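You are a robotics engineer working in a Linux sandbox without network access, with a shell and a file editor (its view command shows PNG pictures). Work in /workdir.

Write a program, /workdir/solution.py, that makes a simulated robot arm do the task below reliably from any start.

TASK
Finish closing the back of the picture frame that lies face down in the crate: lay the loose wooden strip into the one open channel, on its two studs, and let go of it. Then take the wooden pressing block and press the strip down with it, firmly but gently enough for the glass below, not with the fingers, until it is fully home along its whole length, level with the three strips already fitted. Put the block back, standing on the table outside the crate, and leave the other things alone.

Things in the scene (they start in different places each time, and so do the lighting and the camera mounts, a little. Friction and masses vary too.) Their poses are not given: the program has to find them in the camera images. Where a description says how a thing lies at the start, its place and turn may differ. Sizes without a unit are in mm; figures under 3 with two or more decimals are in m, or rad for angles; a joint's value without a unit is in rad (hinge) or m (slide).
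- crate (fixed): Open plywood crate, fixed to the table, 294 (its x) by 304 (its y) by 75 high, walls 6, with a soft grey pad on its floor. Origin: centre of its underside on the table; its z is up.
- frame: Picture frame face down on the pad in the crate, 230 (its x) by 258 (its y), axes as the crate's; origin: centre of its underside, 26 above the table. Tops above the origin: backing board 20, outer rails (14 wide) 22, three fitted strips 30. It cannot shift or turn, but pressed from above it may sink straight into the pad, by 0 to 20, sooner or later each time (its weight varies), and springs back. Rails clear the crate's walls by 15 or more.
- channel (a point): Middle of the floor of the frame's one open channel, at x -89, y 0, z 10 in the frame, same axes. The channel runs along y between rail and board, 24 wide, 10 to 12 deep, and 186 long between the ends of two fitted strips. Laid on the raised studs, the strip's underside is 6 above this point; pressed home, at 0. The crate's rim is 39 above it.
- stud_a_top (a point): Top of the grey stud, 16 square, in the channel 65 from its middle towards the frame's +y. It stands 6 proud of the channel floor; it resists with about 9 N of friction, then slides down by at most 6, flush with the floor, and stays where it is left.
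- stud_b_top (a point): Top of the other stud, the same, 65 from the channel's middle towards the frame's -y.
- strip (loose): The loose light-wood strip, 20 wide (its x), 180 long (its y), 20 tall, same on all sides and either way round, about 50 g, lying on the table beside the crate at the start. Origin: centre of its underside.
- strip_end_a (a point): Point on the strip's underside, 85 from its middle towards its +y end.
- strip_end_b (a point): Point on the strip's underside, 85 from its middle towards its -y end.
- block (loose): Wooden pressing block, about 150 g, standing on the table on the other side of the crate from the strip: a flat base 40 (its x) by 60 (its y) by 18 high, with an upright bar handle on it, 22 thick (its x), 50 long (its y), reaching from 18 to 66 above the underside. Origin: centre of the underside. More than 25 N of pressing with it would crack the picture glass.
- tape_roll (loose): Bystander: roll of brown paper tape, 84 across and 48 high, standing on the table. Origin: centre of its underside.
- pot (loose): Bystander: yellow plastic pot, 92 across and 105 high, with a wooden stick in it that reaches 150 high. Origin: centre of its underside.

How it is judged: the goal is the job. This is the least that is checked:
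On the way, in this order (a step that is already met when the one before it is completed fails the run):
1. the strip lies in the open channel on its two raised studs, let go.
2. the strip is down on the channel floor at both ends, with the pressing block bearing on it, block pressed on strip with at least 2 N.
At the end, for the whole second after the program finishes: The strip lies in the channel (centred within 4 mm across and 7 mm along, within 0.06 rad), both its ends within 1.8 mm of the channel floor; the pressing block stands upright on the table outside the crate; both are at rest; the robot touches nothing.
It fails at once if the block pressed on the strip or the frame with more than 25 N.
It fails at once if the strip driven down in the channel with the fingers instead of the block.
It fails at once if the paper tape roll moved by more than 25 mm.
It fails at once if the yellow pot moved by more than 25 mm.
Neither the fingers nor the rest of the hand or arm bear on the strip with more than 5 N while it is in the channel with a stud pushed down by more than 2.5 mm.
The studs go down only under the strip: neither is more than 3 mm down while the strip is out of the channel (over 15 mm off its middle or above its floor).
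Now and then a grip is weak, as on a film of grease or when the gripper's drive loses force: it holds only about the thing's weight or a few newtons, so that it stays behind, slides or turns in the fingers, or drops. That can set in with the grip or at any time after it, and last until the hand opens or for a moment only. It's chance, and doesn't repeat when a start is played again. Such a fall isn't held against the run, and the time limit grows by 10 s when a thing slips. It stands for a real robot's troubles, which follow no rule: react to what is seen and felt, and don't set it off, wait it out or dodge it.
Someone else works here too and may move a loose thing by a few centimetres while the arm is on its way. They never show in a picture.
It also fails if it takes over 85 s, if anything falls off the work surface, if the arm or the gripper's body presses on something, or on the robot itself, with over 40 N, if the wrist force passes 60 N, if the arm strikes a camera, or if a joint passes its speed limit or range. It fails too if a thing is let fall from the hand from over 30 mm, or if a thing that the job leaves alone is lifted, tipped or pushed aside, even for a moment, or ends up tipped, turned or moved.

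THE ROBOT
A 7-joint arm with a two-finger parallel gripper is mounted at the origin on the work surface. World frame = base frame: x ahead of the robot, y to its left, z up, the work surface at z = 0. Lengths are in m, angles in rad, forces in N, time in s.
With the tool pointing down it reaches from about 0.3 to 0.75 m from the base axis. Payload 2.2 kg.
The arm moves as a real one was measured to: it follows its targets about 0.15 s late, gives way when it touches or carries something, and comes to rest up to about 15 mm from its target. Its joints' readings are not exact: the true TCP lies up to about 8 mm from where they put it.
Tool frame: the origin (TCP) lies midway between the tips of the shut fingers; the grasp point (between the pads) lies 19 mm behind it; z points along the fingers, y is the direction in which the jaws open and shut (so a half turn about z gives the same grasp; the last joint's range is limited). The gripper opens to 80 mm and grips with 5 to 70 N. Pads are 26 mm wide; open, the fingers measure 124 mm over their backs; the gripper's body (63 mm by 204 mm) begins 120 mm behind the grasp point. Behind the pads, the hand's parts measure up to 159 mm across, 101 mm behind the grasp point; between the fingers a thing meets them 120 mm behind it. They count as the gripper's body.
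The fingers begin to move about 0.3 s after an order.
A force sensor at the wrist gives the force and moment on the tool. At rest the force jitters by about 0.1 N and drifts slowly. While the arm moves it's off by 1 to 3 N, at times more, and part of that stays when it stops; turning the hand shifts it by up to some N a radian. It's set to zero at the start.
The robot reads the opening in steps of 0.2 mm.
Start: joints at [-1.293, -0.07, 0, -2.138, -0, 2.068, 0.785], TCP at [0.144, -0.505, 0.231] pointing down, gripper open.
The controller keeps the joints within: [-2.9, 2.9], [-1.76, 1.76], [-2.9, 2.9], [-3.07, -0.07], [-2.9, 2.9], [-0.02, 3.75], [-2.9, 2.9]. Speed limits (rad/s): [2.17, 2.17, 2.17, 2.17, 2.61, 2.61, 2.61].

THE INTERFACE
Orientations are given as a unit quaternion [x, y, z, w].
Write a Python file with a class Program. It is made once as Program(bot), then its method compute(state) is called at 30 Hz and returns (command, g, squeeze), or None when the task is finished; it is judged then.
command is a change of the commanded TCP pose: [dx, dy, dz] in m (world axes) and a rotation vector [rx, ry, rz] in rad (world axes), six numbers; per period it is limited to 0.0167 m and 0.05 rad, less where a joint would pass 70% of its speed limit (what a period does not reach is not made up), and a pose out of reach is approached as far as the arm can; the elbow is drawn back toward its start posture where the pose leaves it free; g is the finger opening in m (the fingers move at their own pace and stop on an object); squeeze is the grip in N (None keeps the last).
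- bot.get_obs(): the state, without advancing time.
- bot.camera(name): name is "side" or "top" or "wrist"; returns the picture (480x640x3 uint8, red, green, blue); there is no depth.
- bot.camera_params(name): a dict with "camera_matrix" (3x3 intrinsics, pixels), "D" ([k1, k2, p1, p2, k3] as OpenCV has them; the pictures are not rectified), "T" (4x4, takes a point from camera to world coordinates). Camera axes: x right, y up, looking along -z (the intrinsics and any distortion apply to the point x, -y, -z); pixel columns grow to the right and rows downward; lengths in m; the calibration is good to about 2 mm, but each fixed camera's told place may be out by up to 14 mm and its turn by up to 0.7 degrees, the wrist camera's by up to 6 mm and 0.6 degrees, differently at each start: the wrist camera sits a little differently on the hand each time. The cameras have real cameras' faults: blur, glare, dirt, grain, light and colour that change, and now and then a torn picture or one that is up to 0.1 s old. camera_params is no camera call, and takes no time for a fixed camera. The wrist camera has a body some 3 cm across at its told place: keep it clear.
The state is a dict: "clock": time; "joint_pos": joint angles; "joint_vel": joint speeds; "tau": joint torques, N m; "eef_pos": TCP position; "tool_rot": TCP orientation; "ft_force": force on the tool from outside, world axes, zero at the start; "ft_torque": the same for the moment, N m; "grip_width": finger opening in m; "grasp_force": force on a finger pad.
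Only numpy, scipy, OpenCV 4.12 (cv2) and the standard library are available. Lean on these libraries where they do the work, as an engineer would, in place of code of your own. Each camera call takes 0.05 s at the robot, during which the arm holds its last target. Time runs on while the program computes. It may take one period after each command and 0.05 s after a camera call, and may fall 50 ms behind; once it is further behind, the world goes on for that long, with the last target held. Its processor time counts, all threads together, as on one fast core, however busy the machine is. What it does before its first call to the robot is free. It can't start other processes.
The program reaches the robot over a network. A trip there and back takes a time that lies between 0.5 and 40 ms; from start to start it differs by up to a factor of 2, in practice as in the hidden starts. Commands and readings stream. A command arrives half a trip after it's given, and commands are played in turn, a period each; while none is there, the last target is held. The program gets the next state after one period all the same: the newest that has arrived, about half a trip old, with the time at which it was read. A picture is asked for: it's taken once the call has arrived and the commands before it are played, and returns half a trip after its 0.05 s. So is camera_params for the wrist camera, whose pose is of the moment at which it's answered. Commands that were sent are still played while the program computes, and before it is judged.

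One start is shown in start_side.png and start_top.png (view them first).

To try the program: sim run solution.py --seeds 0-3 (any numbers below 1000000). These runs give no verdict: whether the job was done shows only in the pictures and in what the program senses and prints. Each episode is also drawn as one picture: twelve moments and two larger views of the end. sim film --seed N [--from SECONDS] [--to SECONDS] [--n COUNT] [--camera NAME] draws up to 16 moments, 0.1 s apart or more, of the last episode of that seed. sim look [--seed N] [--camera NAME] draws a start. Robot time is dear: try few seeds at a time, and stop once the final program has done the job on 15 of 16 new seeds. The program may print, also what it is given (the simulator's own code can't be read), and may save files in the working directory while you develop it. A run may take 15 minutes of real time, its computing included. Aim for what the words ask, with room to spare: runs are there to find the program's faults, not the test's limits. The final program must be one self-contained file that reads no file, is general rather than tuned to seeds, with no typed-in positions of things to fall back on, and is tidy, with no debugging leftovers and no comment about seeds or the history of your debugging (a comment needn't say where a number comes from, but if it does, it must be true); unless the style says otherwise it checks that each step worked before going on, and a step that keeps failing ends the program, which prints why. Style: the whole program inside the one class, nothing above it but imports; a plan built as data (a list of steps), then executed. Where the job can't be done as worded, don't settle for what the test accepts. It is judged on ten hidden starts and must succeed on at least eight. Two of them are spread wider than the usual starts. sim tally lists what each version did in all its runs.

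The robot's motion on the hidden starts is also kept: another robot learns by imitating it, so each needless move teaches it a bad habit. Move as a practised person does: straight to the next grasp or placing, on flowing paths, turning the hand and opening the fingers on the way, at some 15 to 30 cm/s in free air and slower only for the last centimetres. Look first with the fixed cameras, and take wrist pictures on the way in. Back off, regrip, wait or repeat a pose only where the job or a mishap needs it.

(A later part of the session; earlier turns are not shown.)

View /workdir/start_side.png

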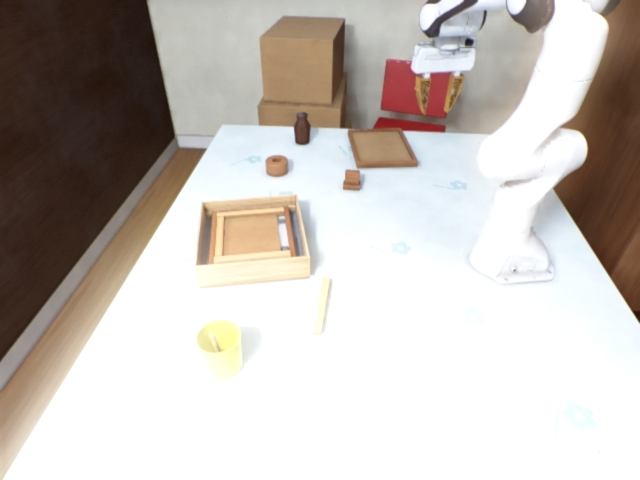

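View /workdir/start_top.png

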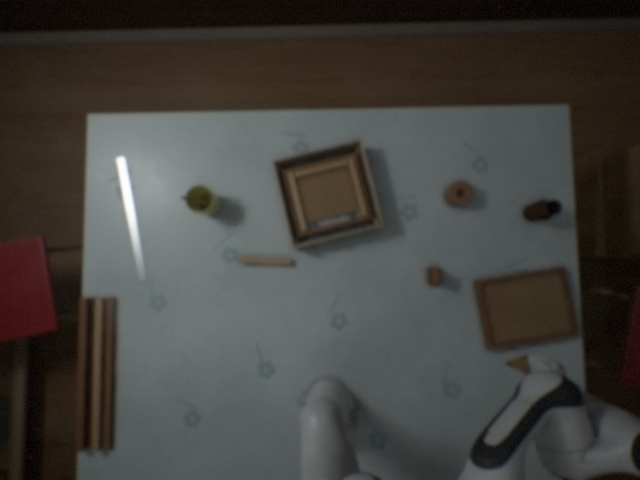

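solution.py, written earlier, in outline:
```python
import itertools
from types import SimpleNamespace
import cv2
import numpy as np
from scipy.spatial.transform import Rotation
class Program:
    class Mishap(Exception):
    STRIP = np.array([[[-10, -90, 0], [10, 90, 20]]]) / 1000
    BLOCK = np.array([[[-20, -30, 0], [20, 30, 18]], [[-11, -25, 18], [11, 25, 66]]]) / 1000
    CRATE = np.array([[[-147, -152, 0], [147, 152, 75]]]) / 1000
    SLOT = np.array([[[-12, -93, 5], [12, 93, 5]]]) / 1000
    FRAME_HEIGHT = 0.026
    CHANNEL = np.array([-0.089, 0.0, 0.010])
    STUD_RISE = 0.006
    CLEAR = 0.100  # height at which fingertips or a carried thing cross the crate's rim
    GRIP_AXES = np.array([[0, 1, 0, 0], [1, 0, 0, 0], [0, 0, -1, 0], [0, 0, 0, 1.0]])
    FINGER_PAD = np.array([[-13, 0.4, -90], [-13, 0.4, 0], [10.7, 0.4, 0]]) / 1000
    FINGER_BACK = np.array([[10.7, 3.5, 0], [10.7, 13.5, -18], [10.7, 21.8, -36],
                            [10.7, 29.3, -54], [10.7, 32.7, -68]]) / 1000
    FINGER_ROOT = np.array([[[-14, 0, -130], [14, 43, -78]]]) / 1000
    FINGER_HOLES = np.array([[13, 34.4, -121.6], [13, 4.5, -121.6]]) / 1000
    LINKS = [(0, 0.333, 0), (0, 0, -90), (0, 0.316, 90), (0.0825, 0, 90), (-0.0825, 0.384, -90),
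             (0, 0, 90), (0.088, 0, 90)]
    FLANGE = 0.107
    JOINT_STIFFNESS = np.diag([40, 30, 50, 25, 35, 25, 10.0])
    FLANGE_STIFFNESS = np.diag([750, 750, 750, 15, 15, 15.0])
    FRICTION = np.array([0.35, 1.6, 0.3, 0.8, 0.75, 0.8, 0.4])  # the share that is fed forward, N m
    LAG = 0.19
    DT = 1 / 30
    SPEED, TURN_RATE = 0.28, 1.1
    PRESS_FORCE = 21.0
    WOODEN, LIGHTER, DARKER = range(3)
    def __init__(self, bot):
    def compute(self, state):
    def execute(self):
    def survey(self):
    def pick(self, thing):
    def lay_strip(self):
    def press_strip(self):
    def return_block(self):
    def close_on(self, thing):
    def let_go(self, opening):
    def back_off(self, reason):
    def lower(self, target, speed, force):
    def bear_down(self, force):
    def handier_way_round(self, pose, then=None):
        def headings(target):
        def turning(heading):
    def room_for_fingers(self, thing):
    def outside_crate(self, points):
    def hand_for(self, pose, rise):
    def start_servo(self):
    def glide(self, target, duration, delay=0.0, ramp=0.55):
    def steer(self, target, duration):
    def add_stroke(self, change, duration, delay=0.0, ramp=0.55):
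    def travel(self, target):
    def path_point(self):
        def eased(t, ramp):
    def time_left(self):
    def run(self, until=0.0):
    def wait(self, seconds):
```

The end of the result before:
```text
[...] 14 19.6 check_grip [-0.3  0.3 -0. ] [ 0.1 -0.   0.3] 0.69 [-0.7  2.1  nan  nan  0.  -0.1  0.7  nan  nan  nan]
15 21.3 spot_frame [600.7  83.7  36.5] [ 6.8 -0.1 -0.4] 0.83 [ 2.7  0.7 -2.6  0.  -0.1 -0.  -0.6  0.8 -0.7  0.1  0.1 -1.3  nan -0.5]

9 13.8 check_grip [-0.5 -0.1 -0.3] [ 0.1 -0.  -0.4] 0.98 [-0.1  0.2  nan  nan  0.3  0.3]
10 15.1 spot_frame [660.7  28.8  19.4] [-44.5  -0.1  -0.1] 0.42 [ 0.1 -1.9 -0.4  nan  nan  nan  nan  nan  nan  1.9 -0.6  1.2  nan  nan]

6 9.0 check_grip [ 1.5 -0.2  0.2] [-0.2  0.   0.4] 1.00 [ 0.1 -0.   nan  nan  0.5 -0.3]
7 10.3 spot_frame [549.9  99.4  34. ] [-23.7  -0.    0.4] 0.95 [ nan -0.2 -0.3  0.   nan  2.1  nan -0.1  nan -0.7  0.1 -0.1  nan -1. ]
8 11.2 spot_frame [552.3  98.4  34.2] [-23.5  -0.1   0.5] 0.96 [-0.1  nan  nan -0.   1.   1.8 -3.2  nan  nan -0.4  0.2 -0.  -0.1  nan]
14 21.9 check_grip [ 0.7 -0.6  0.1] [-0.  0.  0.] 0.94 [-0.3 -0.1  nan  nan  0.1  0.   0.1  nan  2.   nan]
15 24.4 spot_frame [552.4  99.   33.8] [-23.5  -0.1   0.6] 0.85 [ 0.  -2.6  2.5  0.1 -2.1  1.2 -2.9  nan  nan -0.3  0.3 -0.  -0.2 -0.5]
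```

```bash
cd /workdir; python3 show.py 1 | grep ' spot '; cp pics/b.png pics/c.png; cp pics/a.png pics/e.png;python3 show.py 5 | grep ' spot '; cp pics/b.png pics/d.png; python3 show.py 4 | grep ' spot '
```

View /workdir/pics/c.png

View /workdir/pics/d.png

View /workdir/pics/b.png

```text
3 2.3 spot [ 528.5 -297.8  -11.1] [-136.9    0.     0. ] 0.69 [1.7 0.6 nan 0.1 0.1 0. ]
4 3.1 spot [ 516.6 -291.4   -3.8] [-137.4   -0.    -0. ] 0.96 [-2.5  0.1 -0.2 -0.   0.2 -0.3]
5 3.7 spot [ 514.6 -290.    -3.9] [-137.5   -0.    -0. ] 0.95 [ nan  0.3 -0.3 -0.1  0.6 -1. ]
6 4.8 spot [ 514.5 -290.3   -3. ] [-137.3   -0.    -0. ] 0.92 [ nan  0.2 -0.1  0.   0.1 -0.5]
11 13.2 spot [450.9 230.2  -3. ] [-147.7    0.     0. ] 0.36 [ 0.2 -0.3 -1.8  nan  nan -0.4  nan  nan  nan]
12 13.6 spot [460.  233.5  -3. ] [-137.7    0.    -0. ] 0.89 [ 0.1  0.1  1.   0.1  0.2 -0.  -0.1  2.1  nan]
13 14.5 spot [458.9 232.8  -3. ] [-136.8    0.    -0. ] 0.76 [-0.1  0.1  1.3  0.1  0.   0.   0.4  2.4  1.8]
14 15.7 spot [457.7 232.2  -3. ] [-135.7    0.     0. ] 0.87 [ 0.  -0.1  1.4 -0.  -0.  -0.   0.6 -0.  -0.   1.3]
17 33.8 spot [455.8 236.4  -3. ] [-135.8    0.    -0. ] 0.78 [0.1 0.5 1.  0.2 0.2 0.  0.2 2.1 1.5]
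3 4.2 spot [386.7 435.   -0.2] [-52.1   0.    0. ] 0.96 [ 0.2 -0.6 -2.8  0.1 -0.2  0.1]
4 5.0 spot [381.7 430.2   1.9] [-52.9  -0.   -0. ] 0.99 [-0.4  0.2 -1.2  0.1  0.3  0. ]
5 6.1 spot [383.5 429.5  -4. ] [-52.9  -0.   -0. ] 0.95 [ 0.1  0.1  nan -0.8  0.2 -0.6]
10 15.7 spot [ 479. -269.   -4.] [-3.  0.  0.] 0.00 [nan nan nan nan nan nan nan nan nan nan]
11 16.2 spot [ 453.  -333.4   -4. ] [52.1 -0.  -0. ] 0.95 [-0.1  0.9 -0.2  0.3  0.1  0.3  0.1  2.1  nan]
12 17.0 spot [ 453.9 -331.    -4. ] [52.2 -0.  -0. ] 0.80 [0.2 0.4 0.6 0.4 0.4 0.  0.3 2.1 2.4]
13 18.2 spot [ 454.1 -329.5   -4. ] [52.2 -0.  -0. ] 0.85 [-0.1  0.1  0.2  0.3 -0.1  0.1  0.7  0.1  1.2  2.2]
16 36.7 spot [ 454.7 -330.9   -4. ] [52.5 -0.  -0. ] 0.79 [-0.1  0.3  1.2  0.2  0.1  0.1  0.3  2.3  2.4]
3 2.4 spot [ 516.2 -227.7    7.4] [-57.6  -0.   -0. ] 1.00 [-0.2  0.3 -0.2  0.1]
4 3.2 spot [ 516.1 -223.9    5.6] [-57.7  -0.   -0. ] 1.00 [-0.1  0.1 -0.1  0.   0.1 -0.1]
5 4.3 spot [ 515.9 -223.6    5. ] [-57.7  -0.   -0. ] 0.89 [-0.1  0.1 -0.1  0.1  0.2  0.1]
6 8.7 spot [ 516.2 -225.     4.4] [-57.6  -0.   -0. ] 1.00 [-0.7  0.2 -0.3 -0.   0.2  0.1]
7 9.5 spot [ 516.9 -224.6    5.2] [-57.5  -0.   -0. ] 1.00 [-0.1  0.2 -0.1  0.   0.2 -0.1]
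8 10.6 spot [ 516.7 -223.9    5.3] [-57.6  -0.   -0. ] 0.94 [-0.1  0.1 -0.1  0.4  0.2 -0. ]
11 16.4 spot [ 489.1 -143.8    5.1] [-25.2  -0.   -0. ] 0.10 [ nan  nan  0.9 -0.8 -1.2 -1.1]
12 16.8 spot [ 550.8 -198.6    5.1] [-26.1  -0.   -0. ] 0.08 [nan nan nan -0. nan nan]
13 17.2 spot [ 595.7 -142.     5.1] [-61.1  -0.   -0. ] 0.07 [ nan -0.1  nan -0.6]
14 17.7 spot [ 599.2 -148.6    5.2] [-62.6  -0.   -0. ] 0.05 [nan 0.7 nan 0.3]
```

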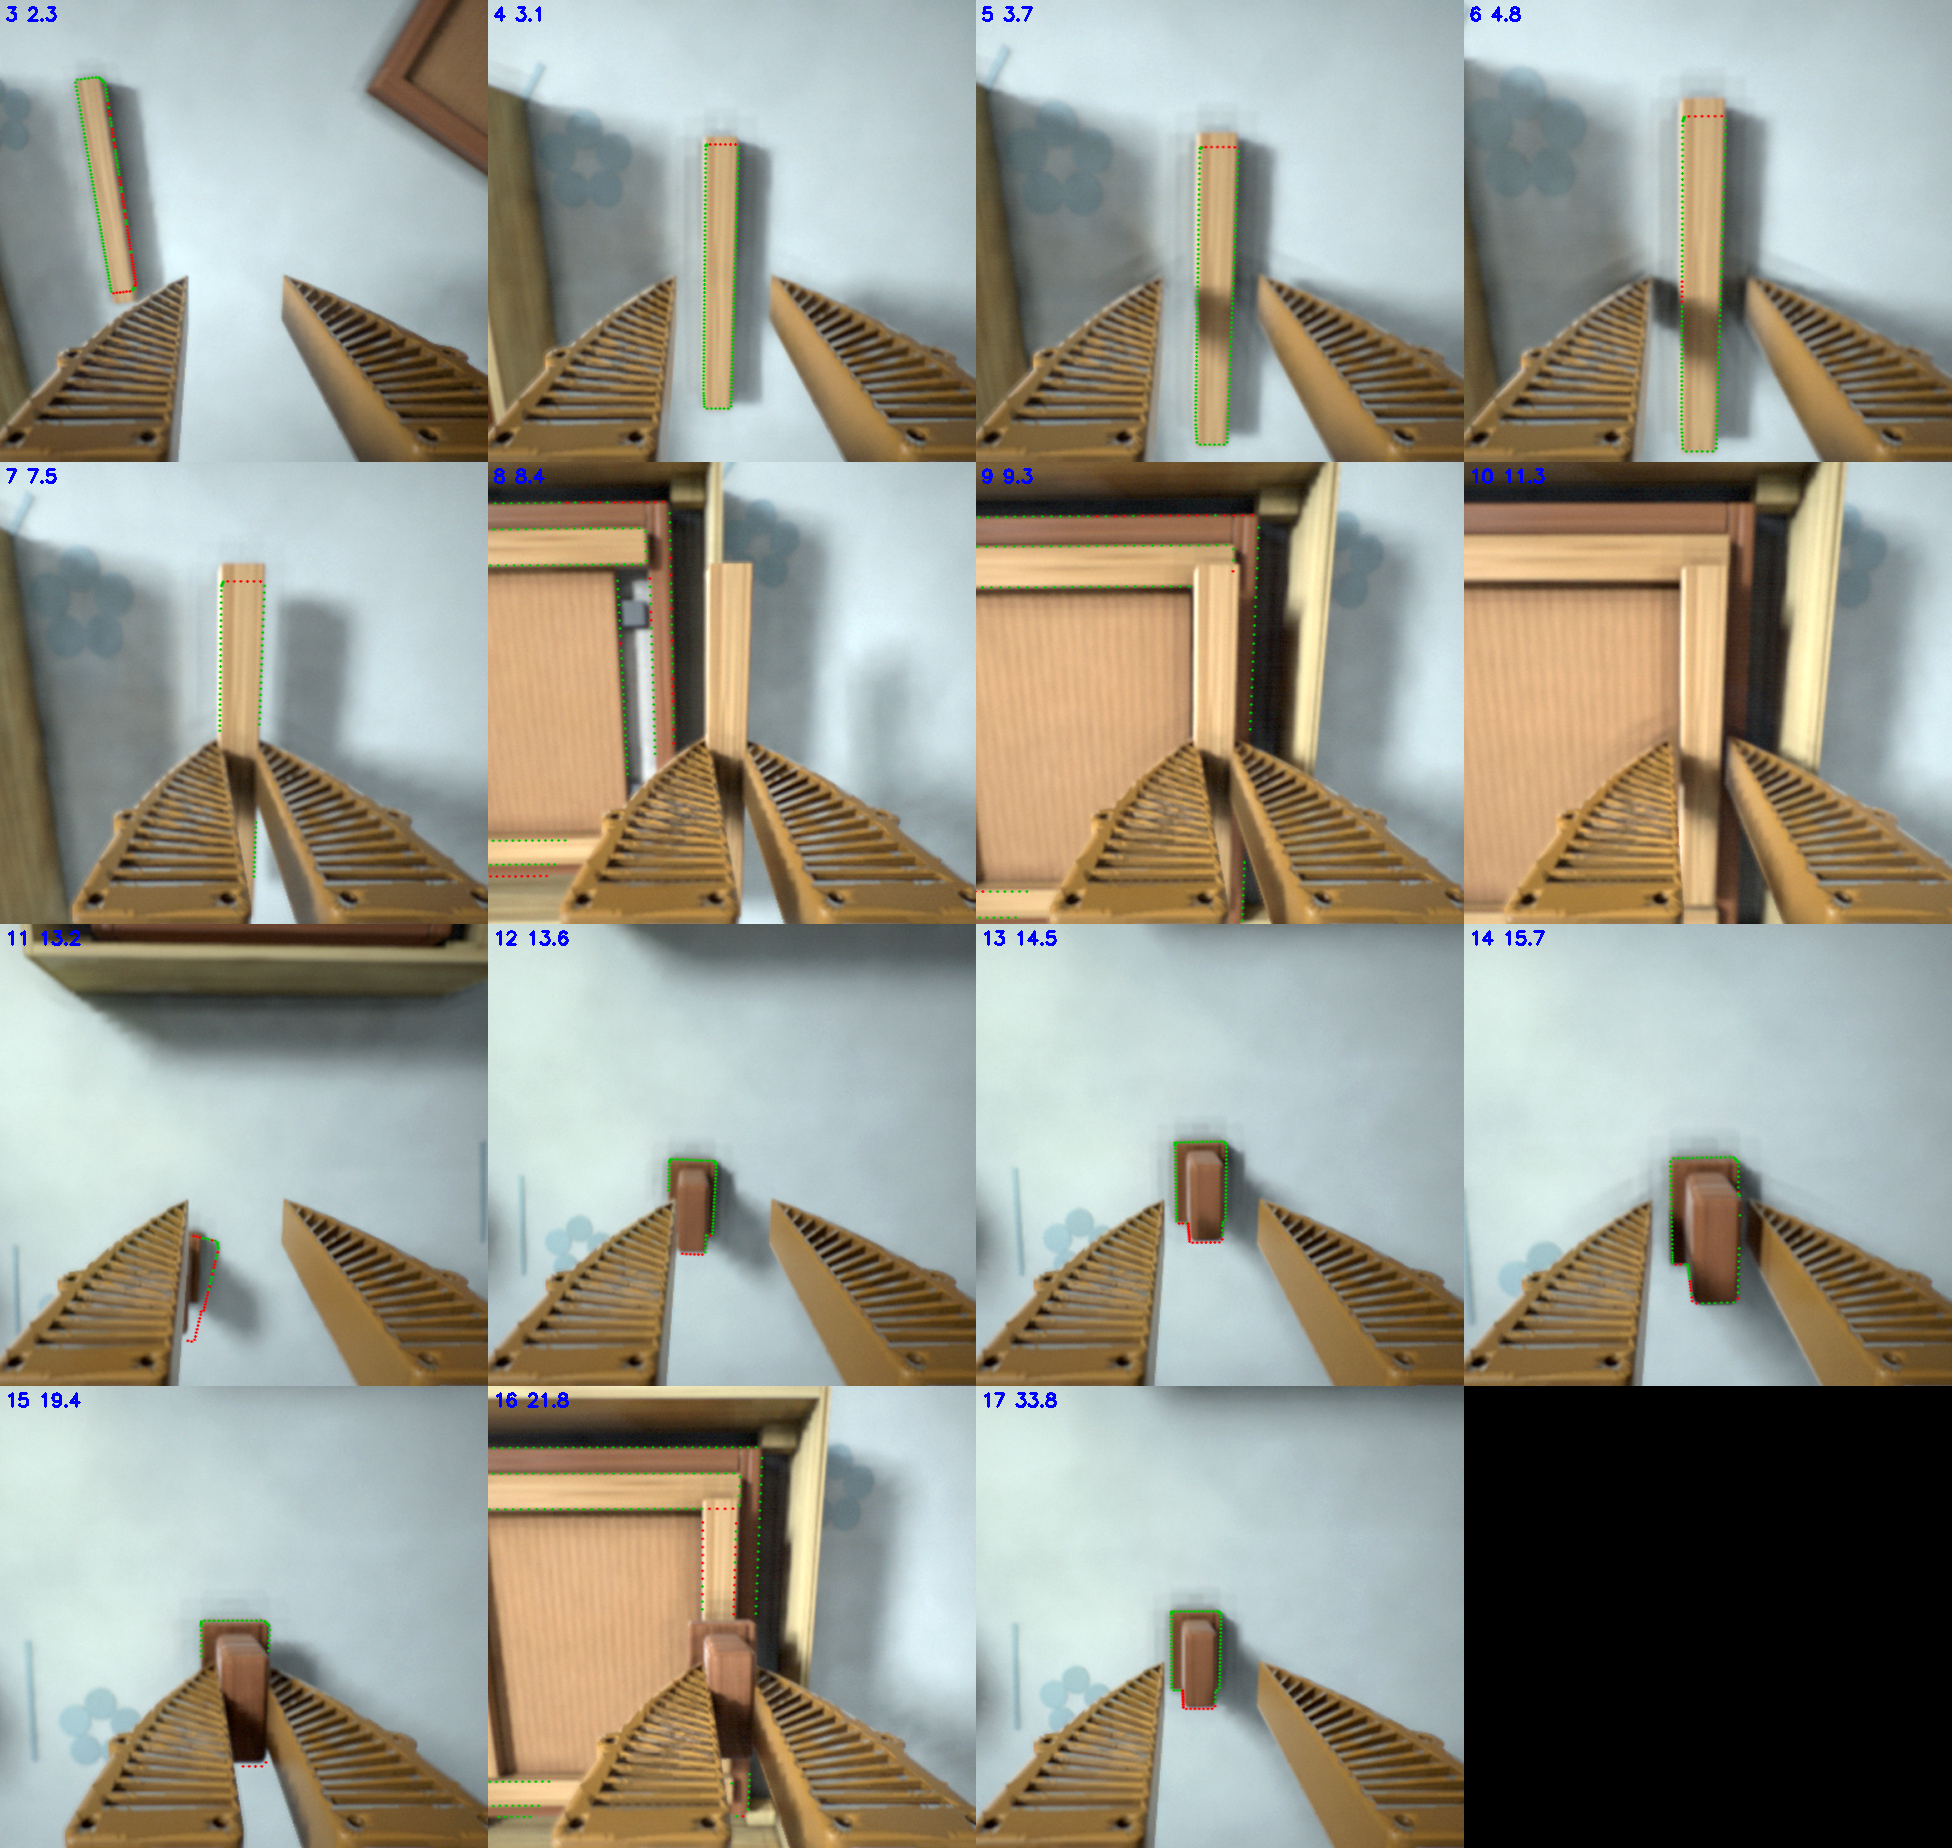

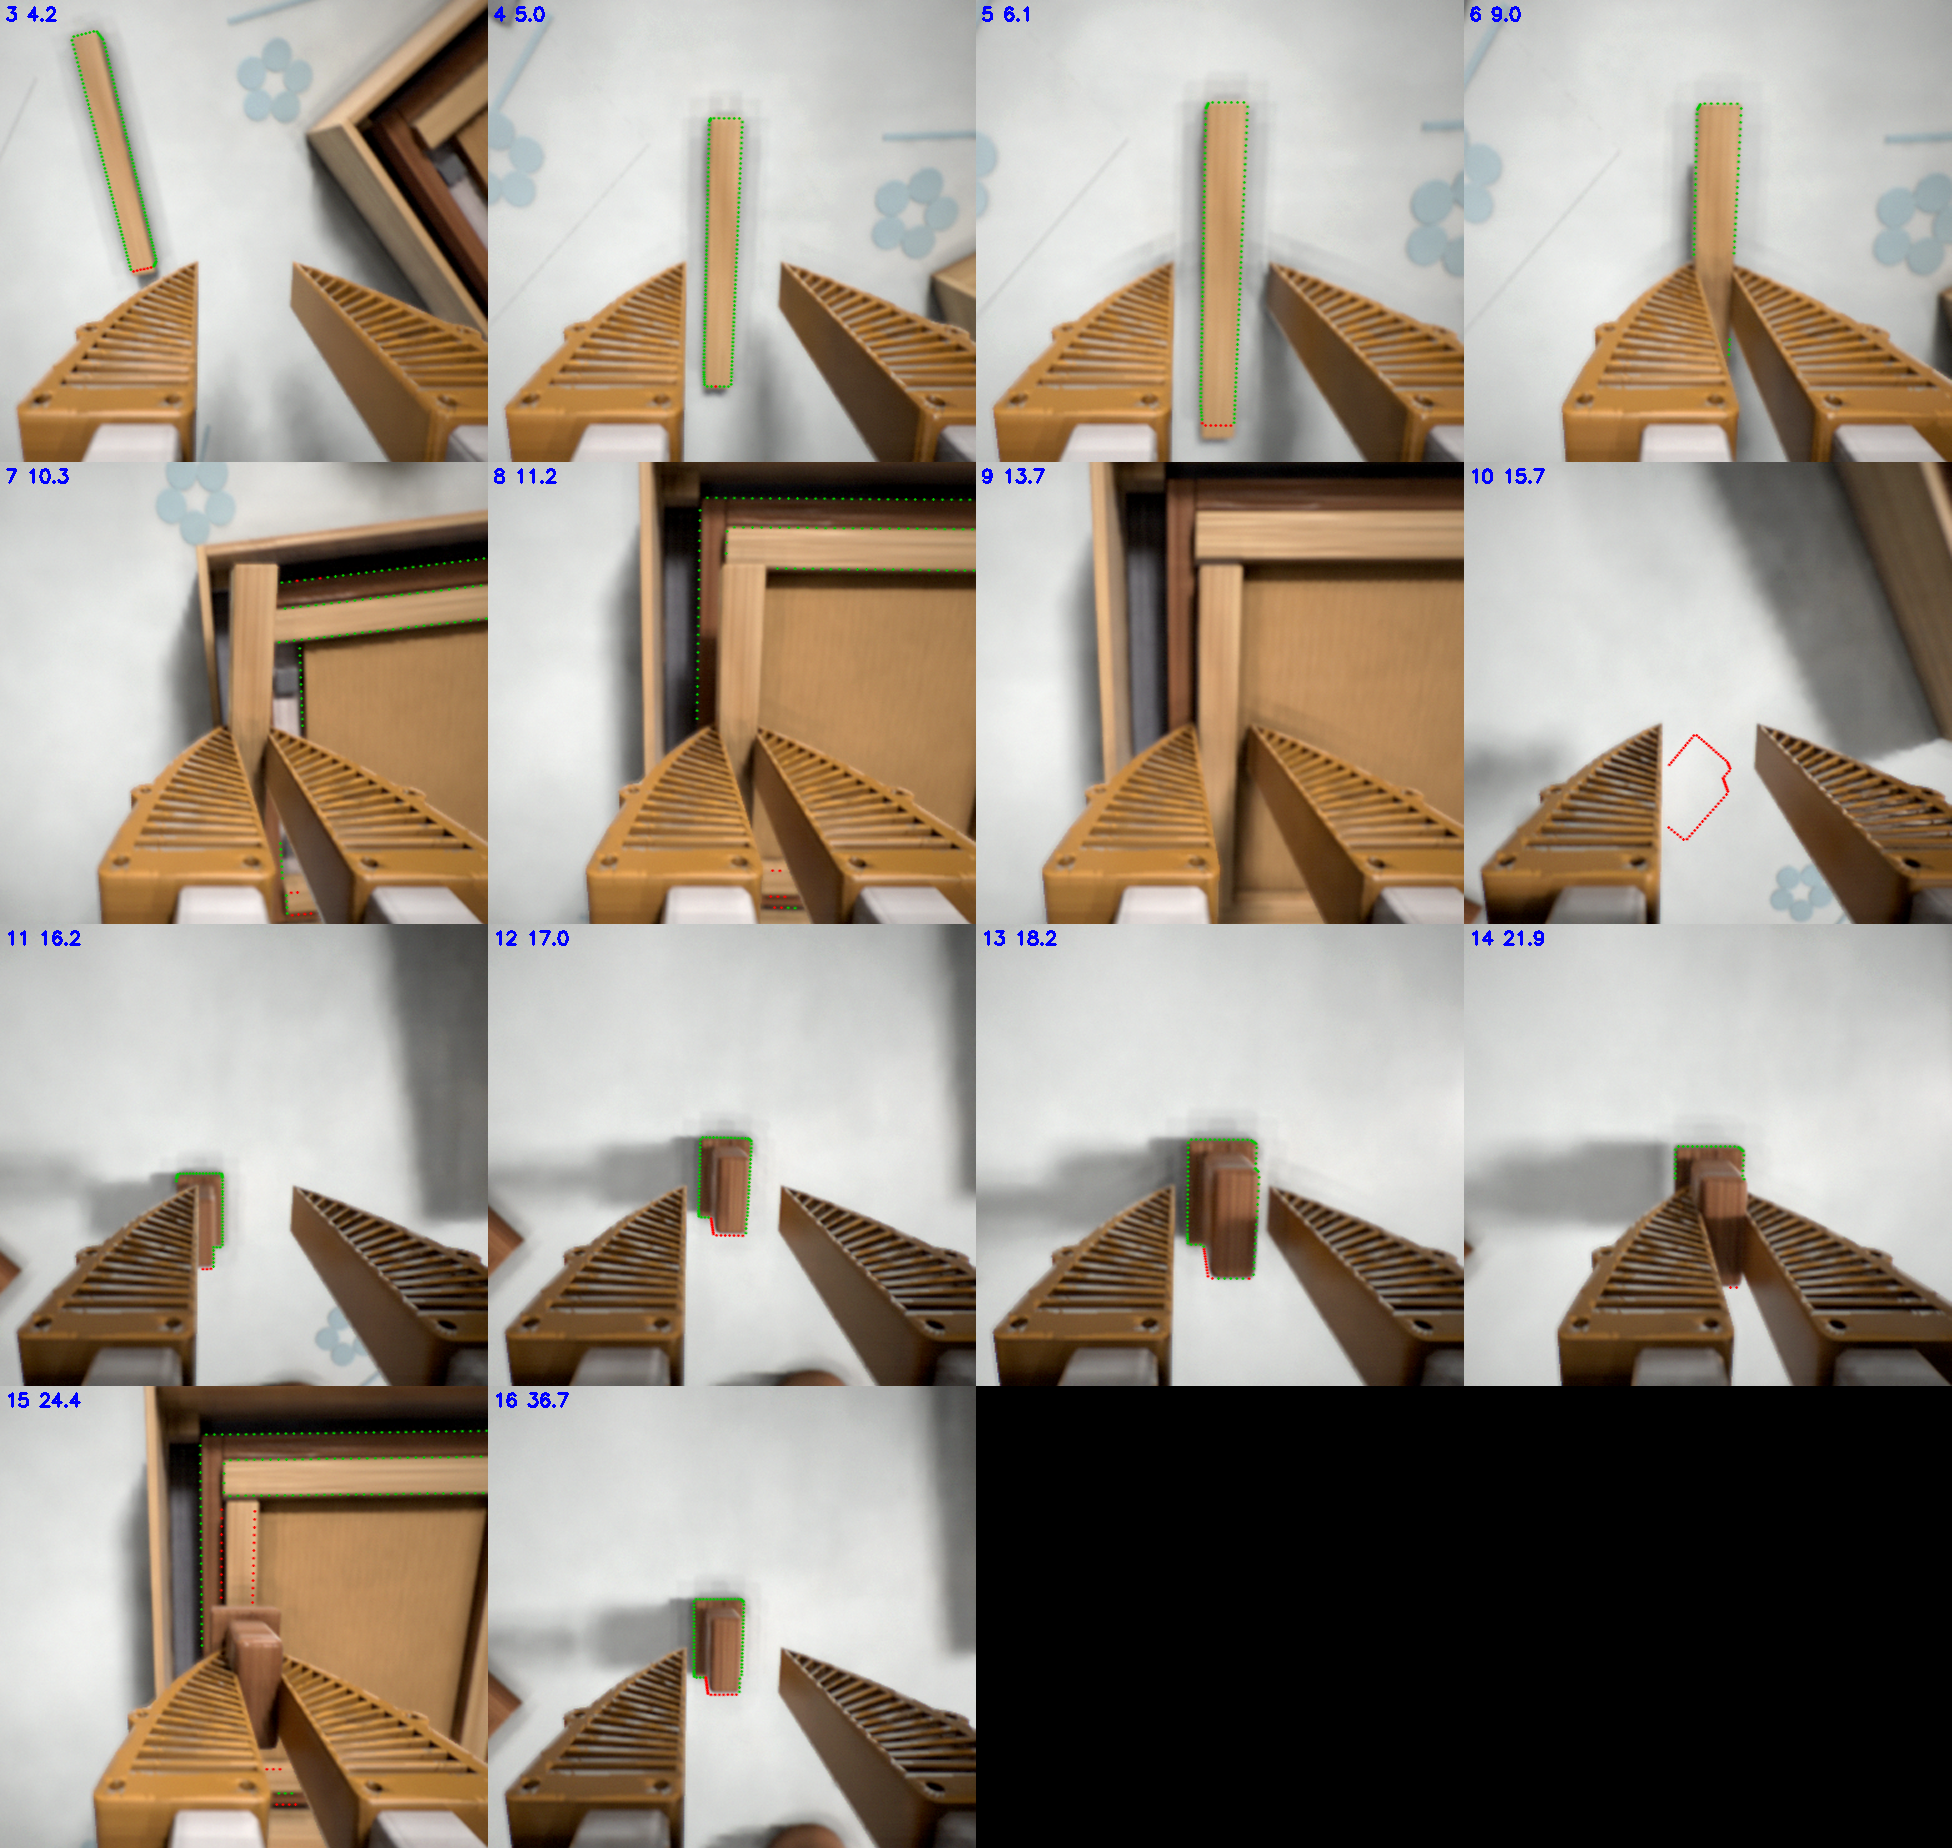

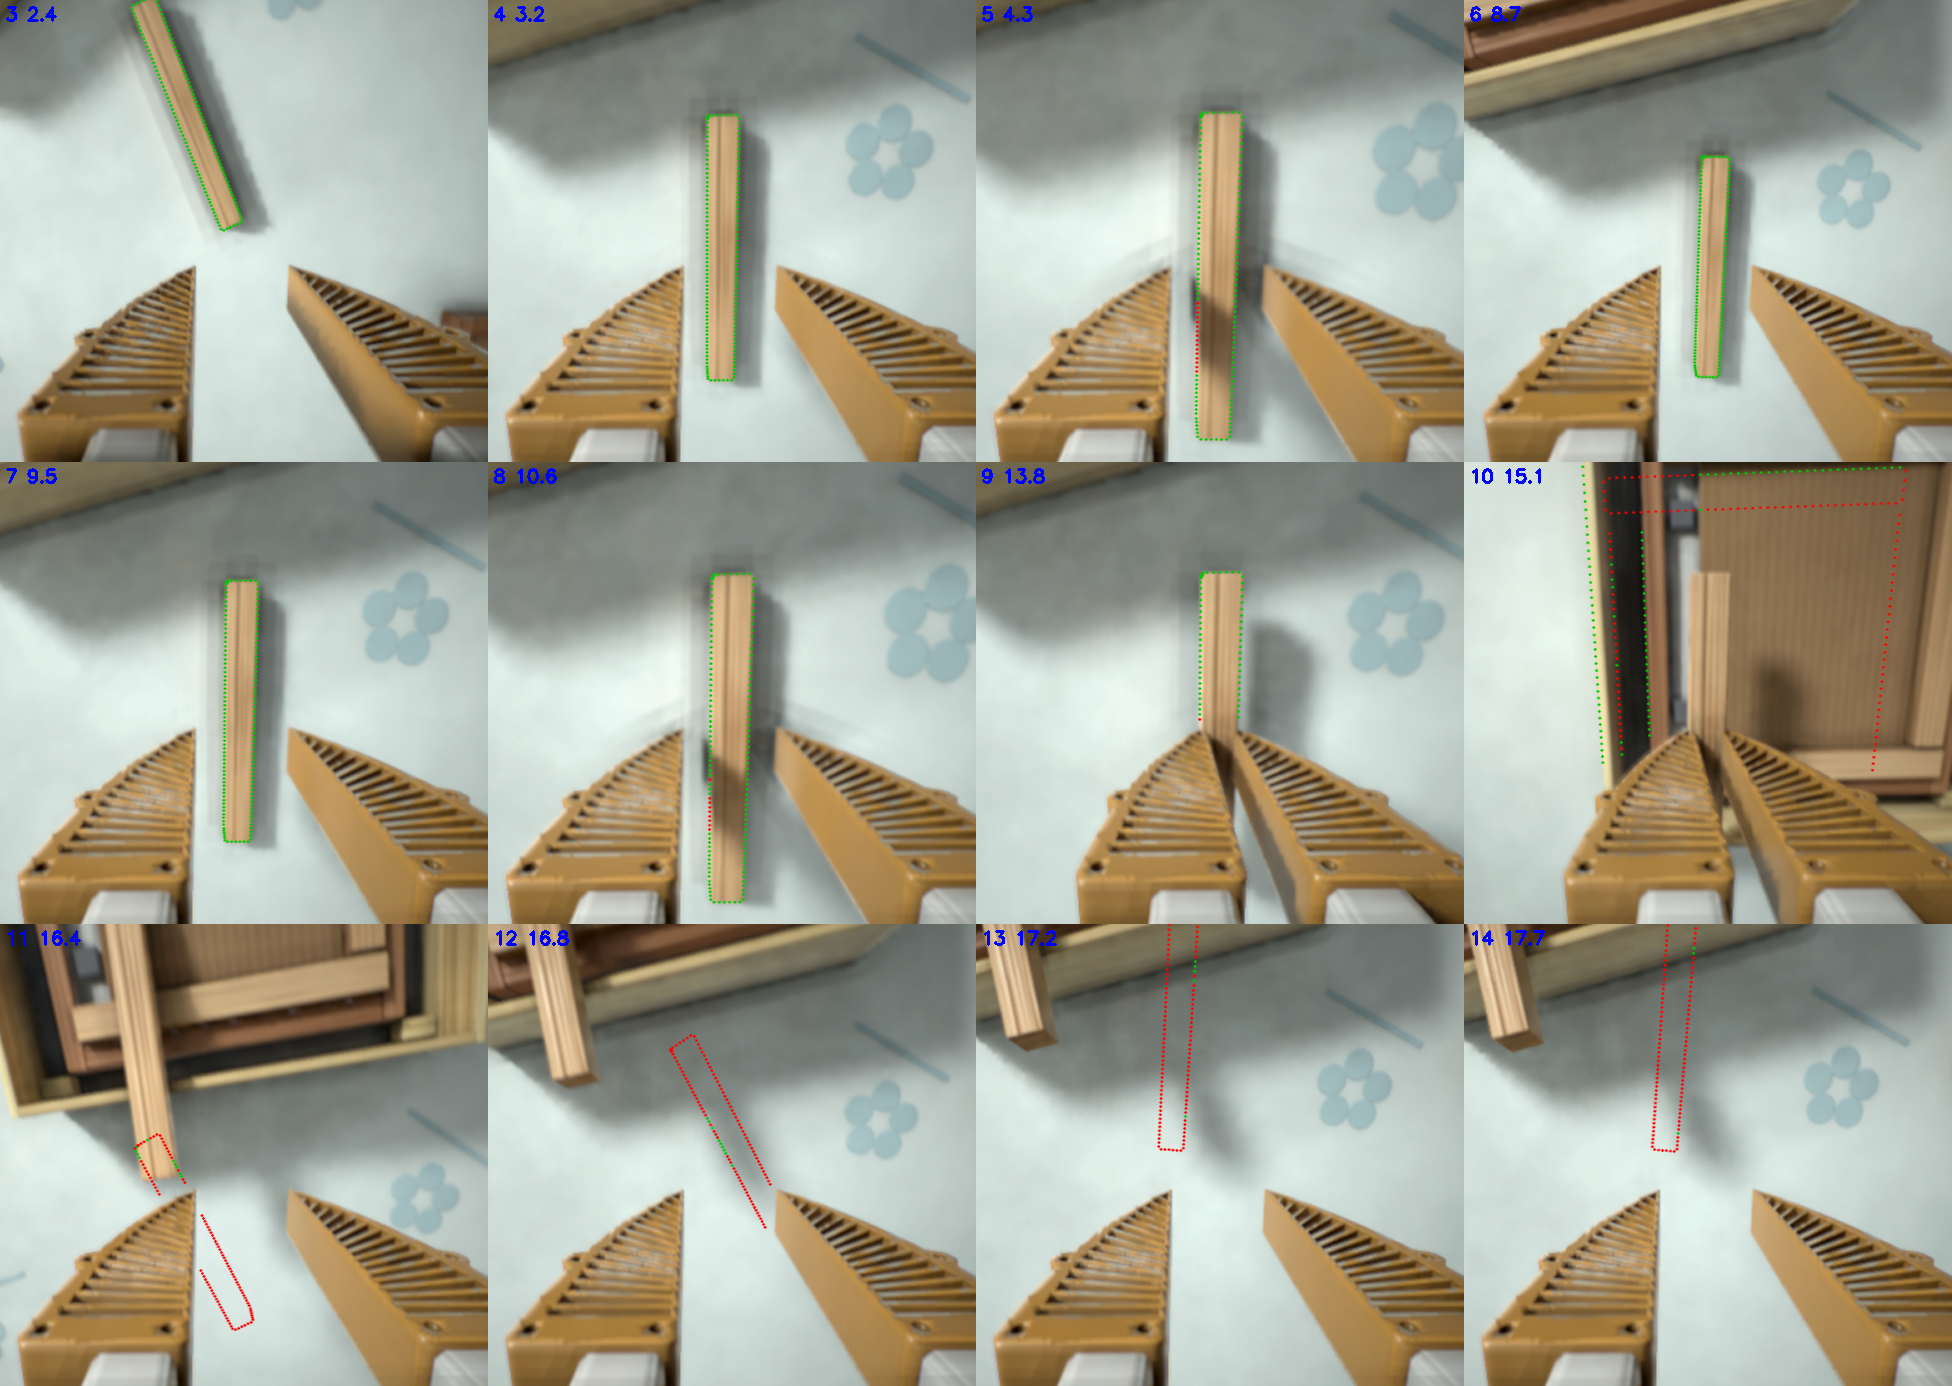

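```bash
cd /workdir; cat > off.py <<'E'
import pickle,cv2,numpy as np
from solution import Program as P
from scipy.spatial.transform import Rotation as R
np.set_printoptions(precision=1,suppress=True,linewidth=190)
eul=lambda T:R.from_matrix(T[:3,:3]).as_euler('ZYX',degrees=True)
class Bot:
    def __init__(s,v):s.v=v
    def get_obs(s):return s.v['st']
    def camera(s,n):return s.v['im']
def load(n): return pickle.load(open(f'd/{n}.pkl','rb'))
def setup(d,i):
    v=d['V'][i];H=v['T']@np.linalg.inv(d['mount']);st=dict(v['st'],eef_pos=H[:3,3],tool_rot=R.from_matrix(H[:3,:3]).as_quat())
    p=P(Bot(dict(v,st=st)));p.state=st;p.start_servo();p.lens=v['p'];p.mount=d['mount'];p.frame=v['frame'];p.crate=d['crate'];p.in_hand=v['in_hand'];p.held=v['held'] and getattr(p,v['held'])
    p.strip.pose=v['strip'];p.block.pose=v['block']
    return p,p.wrist_view()
E
for i in 0 1 2 3 4 5; do cp d/r$i.pkl d/a$i.pkl; done
cat > t1.py <<'E'
from off import *
def test(p,v,F,tag):
    if p.held:
        for b in p.held.shape:p.blank(v,p.apply(v.hand@p.in_hand,p.corners(b)))
    p.frame=p.pose((*F[:2,3],.0294),p.yaw(F));e=p.frame_edges(v)
    f=p.fit(v,e,p.frame,(.005,.005,1e-5,1e-5,1e-5,.03),(6,5,5))
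    print(tag,f.pose[:3,3]*1e3,np.array([np.median(f.residual[m]) if (m:=(e.line==j)&f.found).sum()>1 else np.nan for j in range(14)]))
d=load('a0');L,I=load('p2')
for k in(1,3,4):
    H=P(None).hand(I[k][2]);d['V'].append(dict(d['V'][3],im=I[k][0],st=I[k][2],T=H@d['mount']));test(*setup(d,-1),d['frame'],'p2')
for n in(0,1,2,3,5):
    d=load(f'a{n}')
    for i in [f['id'] for f in d['F'] if f['who']=='spot_frame'][1:]: test(*setup(d,i),d['frame'],(n,i))
d=load('a0');H=P(None).hand(I[3][2]);d['V'].append(dict(d['V'][3],im=I[3][0],st=I[3][2],T=H@d['mount']));o=[]
for d,i in((d,-1),(load('a1'),8)):
    p,v=setup(d,i);F=d['frame'];F=p.pose((*F[:2,3],.0294),p.yaw(F));r=.00035
    A=F@np.array([[r,0,-.16],[0,-r,.16],[0,0,.026],[0,0,1]]);im=cv2.warpPerspective(d['V'][i]['im'],v.matrix@np.linalg.inv(v.pose)[:3]@A,(914,914),flags=cv2.INTER_CUBIC|cv2.WARP_INVERSE_MAP)
    for x in(-115,-101,-77,79,99,115): im[::4,int((x/1e3+.16)/r)]=(0,0,255)
    for x in(-129,-113,-93,93,113,129): im[int((x/1e3+.16)/r),::4]=(0,0,255)
    o.append(im)
cv2.imwrite('pics/a.png',np.hstack(o)[...,::-1])
E
python3 t1.py
```

View /workdir/pics/a.png

```text
p2 [568.7  79.   29.4] [-0.6 -0.  -0.8 -0.6 -1.2 -1.   1.   nan -0.3 -1.9 -0.8  0.9  nan -2.8]
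p2 [560.4  77.5  29.4] [-0.7  0.1  1.  -2.3 -0.5 -1.   0.7  nan  nan -1.3  0.2 -0.1 -1.3 -4.2]
p2 [560.3  77.3  29.4] [-1.1  0.3  0.9 -3.2 -0.4 -1.5  1.1  nan  nan -1.4  0.2 -0.1 -2.  -5.5]
(0, 10) [560.2  78.1  29.4] [-0.7 -0.7  nan -4.3 -0.1 -1.6  1.7  nan  nan -1.6  0.2  0.  -1.2 -5.8]
(0, 16) [561.9  75.5  29.4] [-5.   2.7  0.  -0.1 -0.9 -1.5  1.3  nan  nan -1.3  0.2 -0.2 -5.7 -1.9]
(1, 9) [684.5 -76.9  29.4] [-0.   nan  nan -5.8 -2.8 -0.2 -0.7 -0.8  nan  nan -5.3  3.8  nan -5.6]
(1, 16) [684.6 -76.6  29.4] [-0.4  2.5  1.9 -5.  -2.1 -0.1 -0.4 -0.9 -6.  -2.2 -3.4  2.4 -0.5 -4.5]
(2, 9) [610.9  69.8  29.4] [-0.2 -0.4  nan -5.2 -1.7 -2.5  2.9  nan  nan -1.2  0.  -0.4 -0.8  nan]
(2, 15) [610.6  69.5  29.4] [-0.1  0.9  0.9 -3.9 -1.7 -1.5 -2.9  nan  nan -0.9  0.2 -0.3 -0.8 -5.8]
(3, 9) [601.4  82.4  29.4] [-0.1  nan  nan -5.6 -0.8  0.1 -2.3 -1.6 -5.9 -3.  -5.7  5.4  nan -5.4]
(3, 15) [601.4  82.1  29.4] [ 0.1  2.7 -4.8 -5.3 -0.7  0.1 -1.9 -1.5 -5.7 -2.6 -5.5  4.8  nan -5. ]
(5, 8) [552.9  99.2  29.4] [-0.2  nan  nan -5.5 -2.6 -2.5 -3.2  nan  nan -1.5  0.  -0.7  0.4  nan]
(5, 15) [556.   98.3  29.4] [-3.9  1.1 -0.2 -0.5 -5.1 -1.9 -2.3  nan  nan -1.2  0.1 -0.4 -4.1 -2.5]
```

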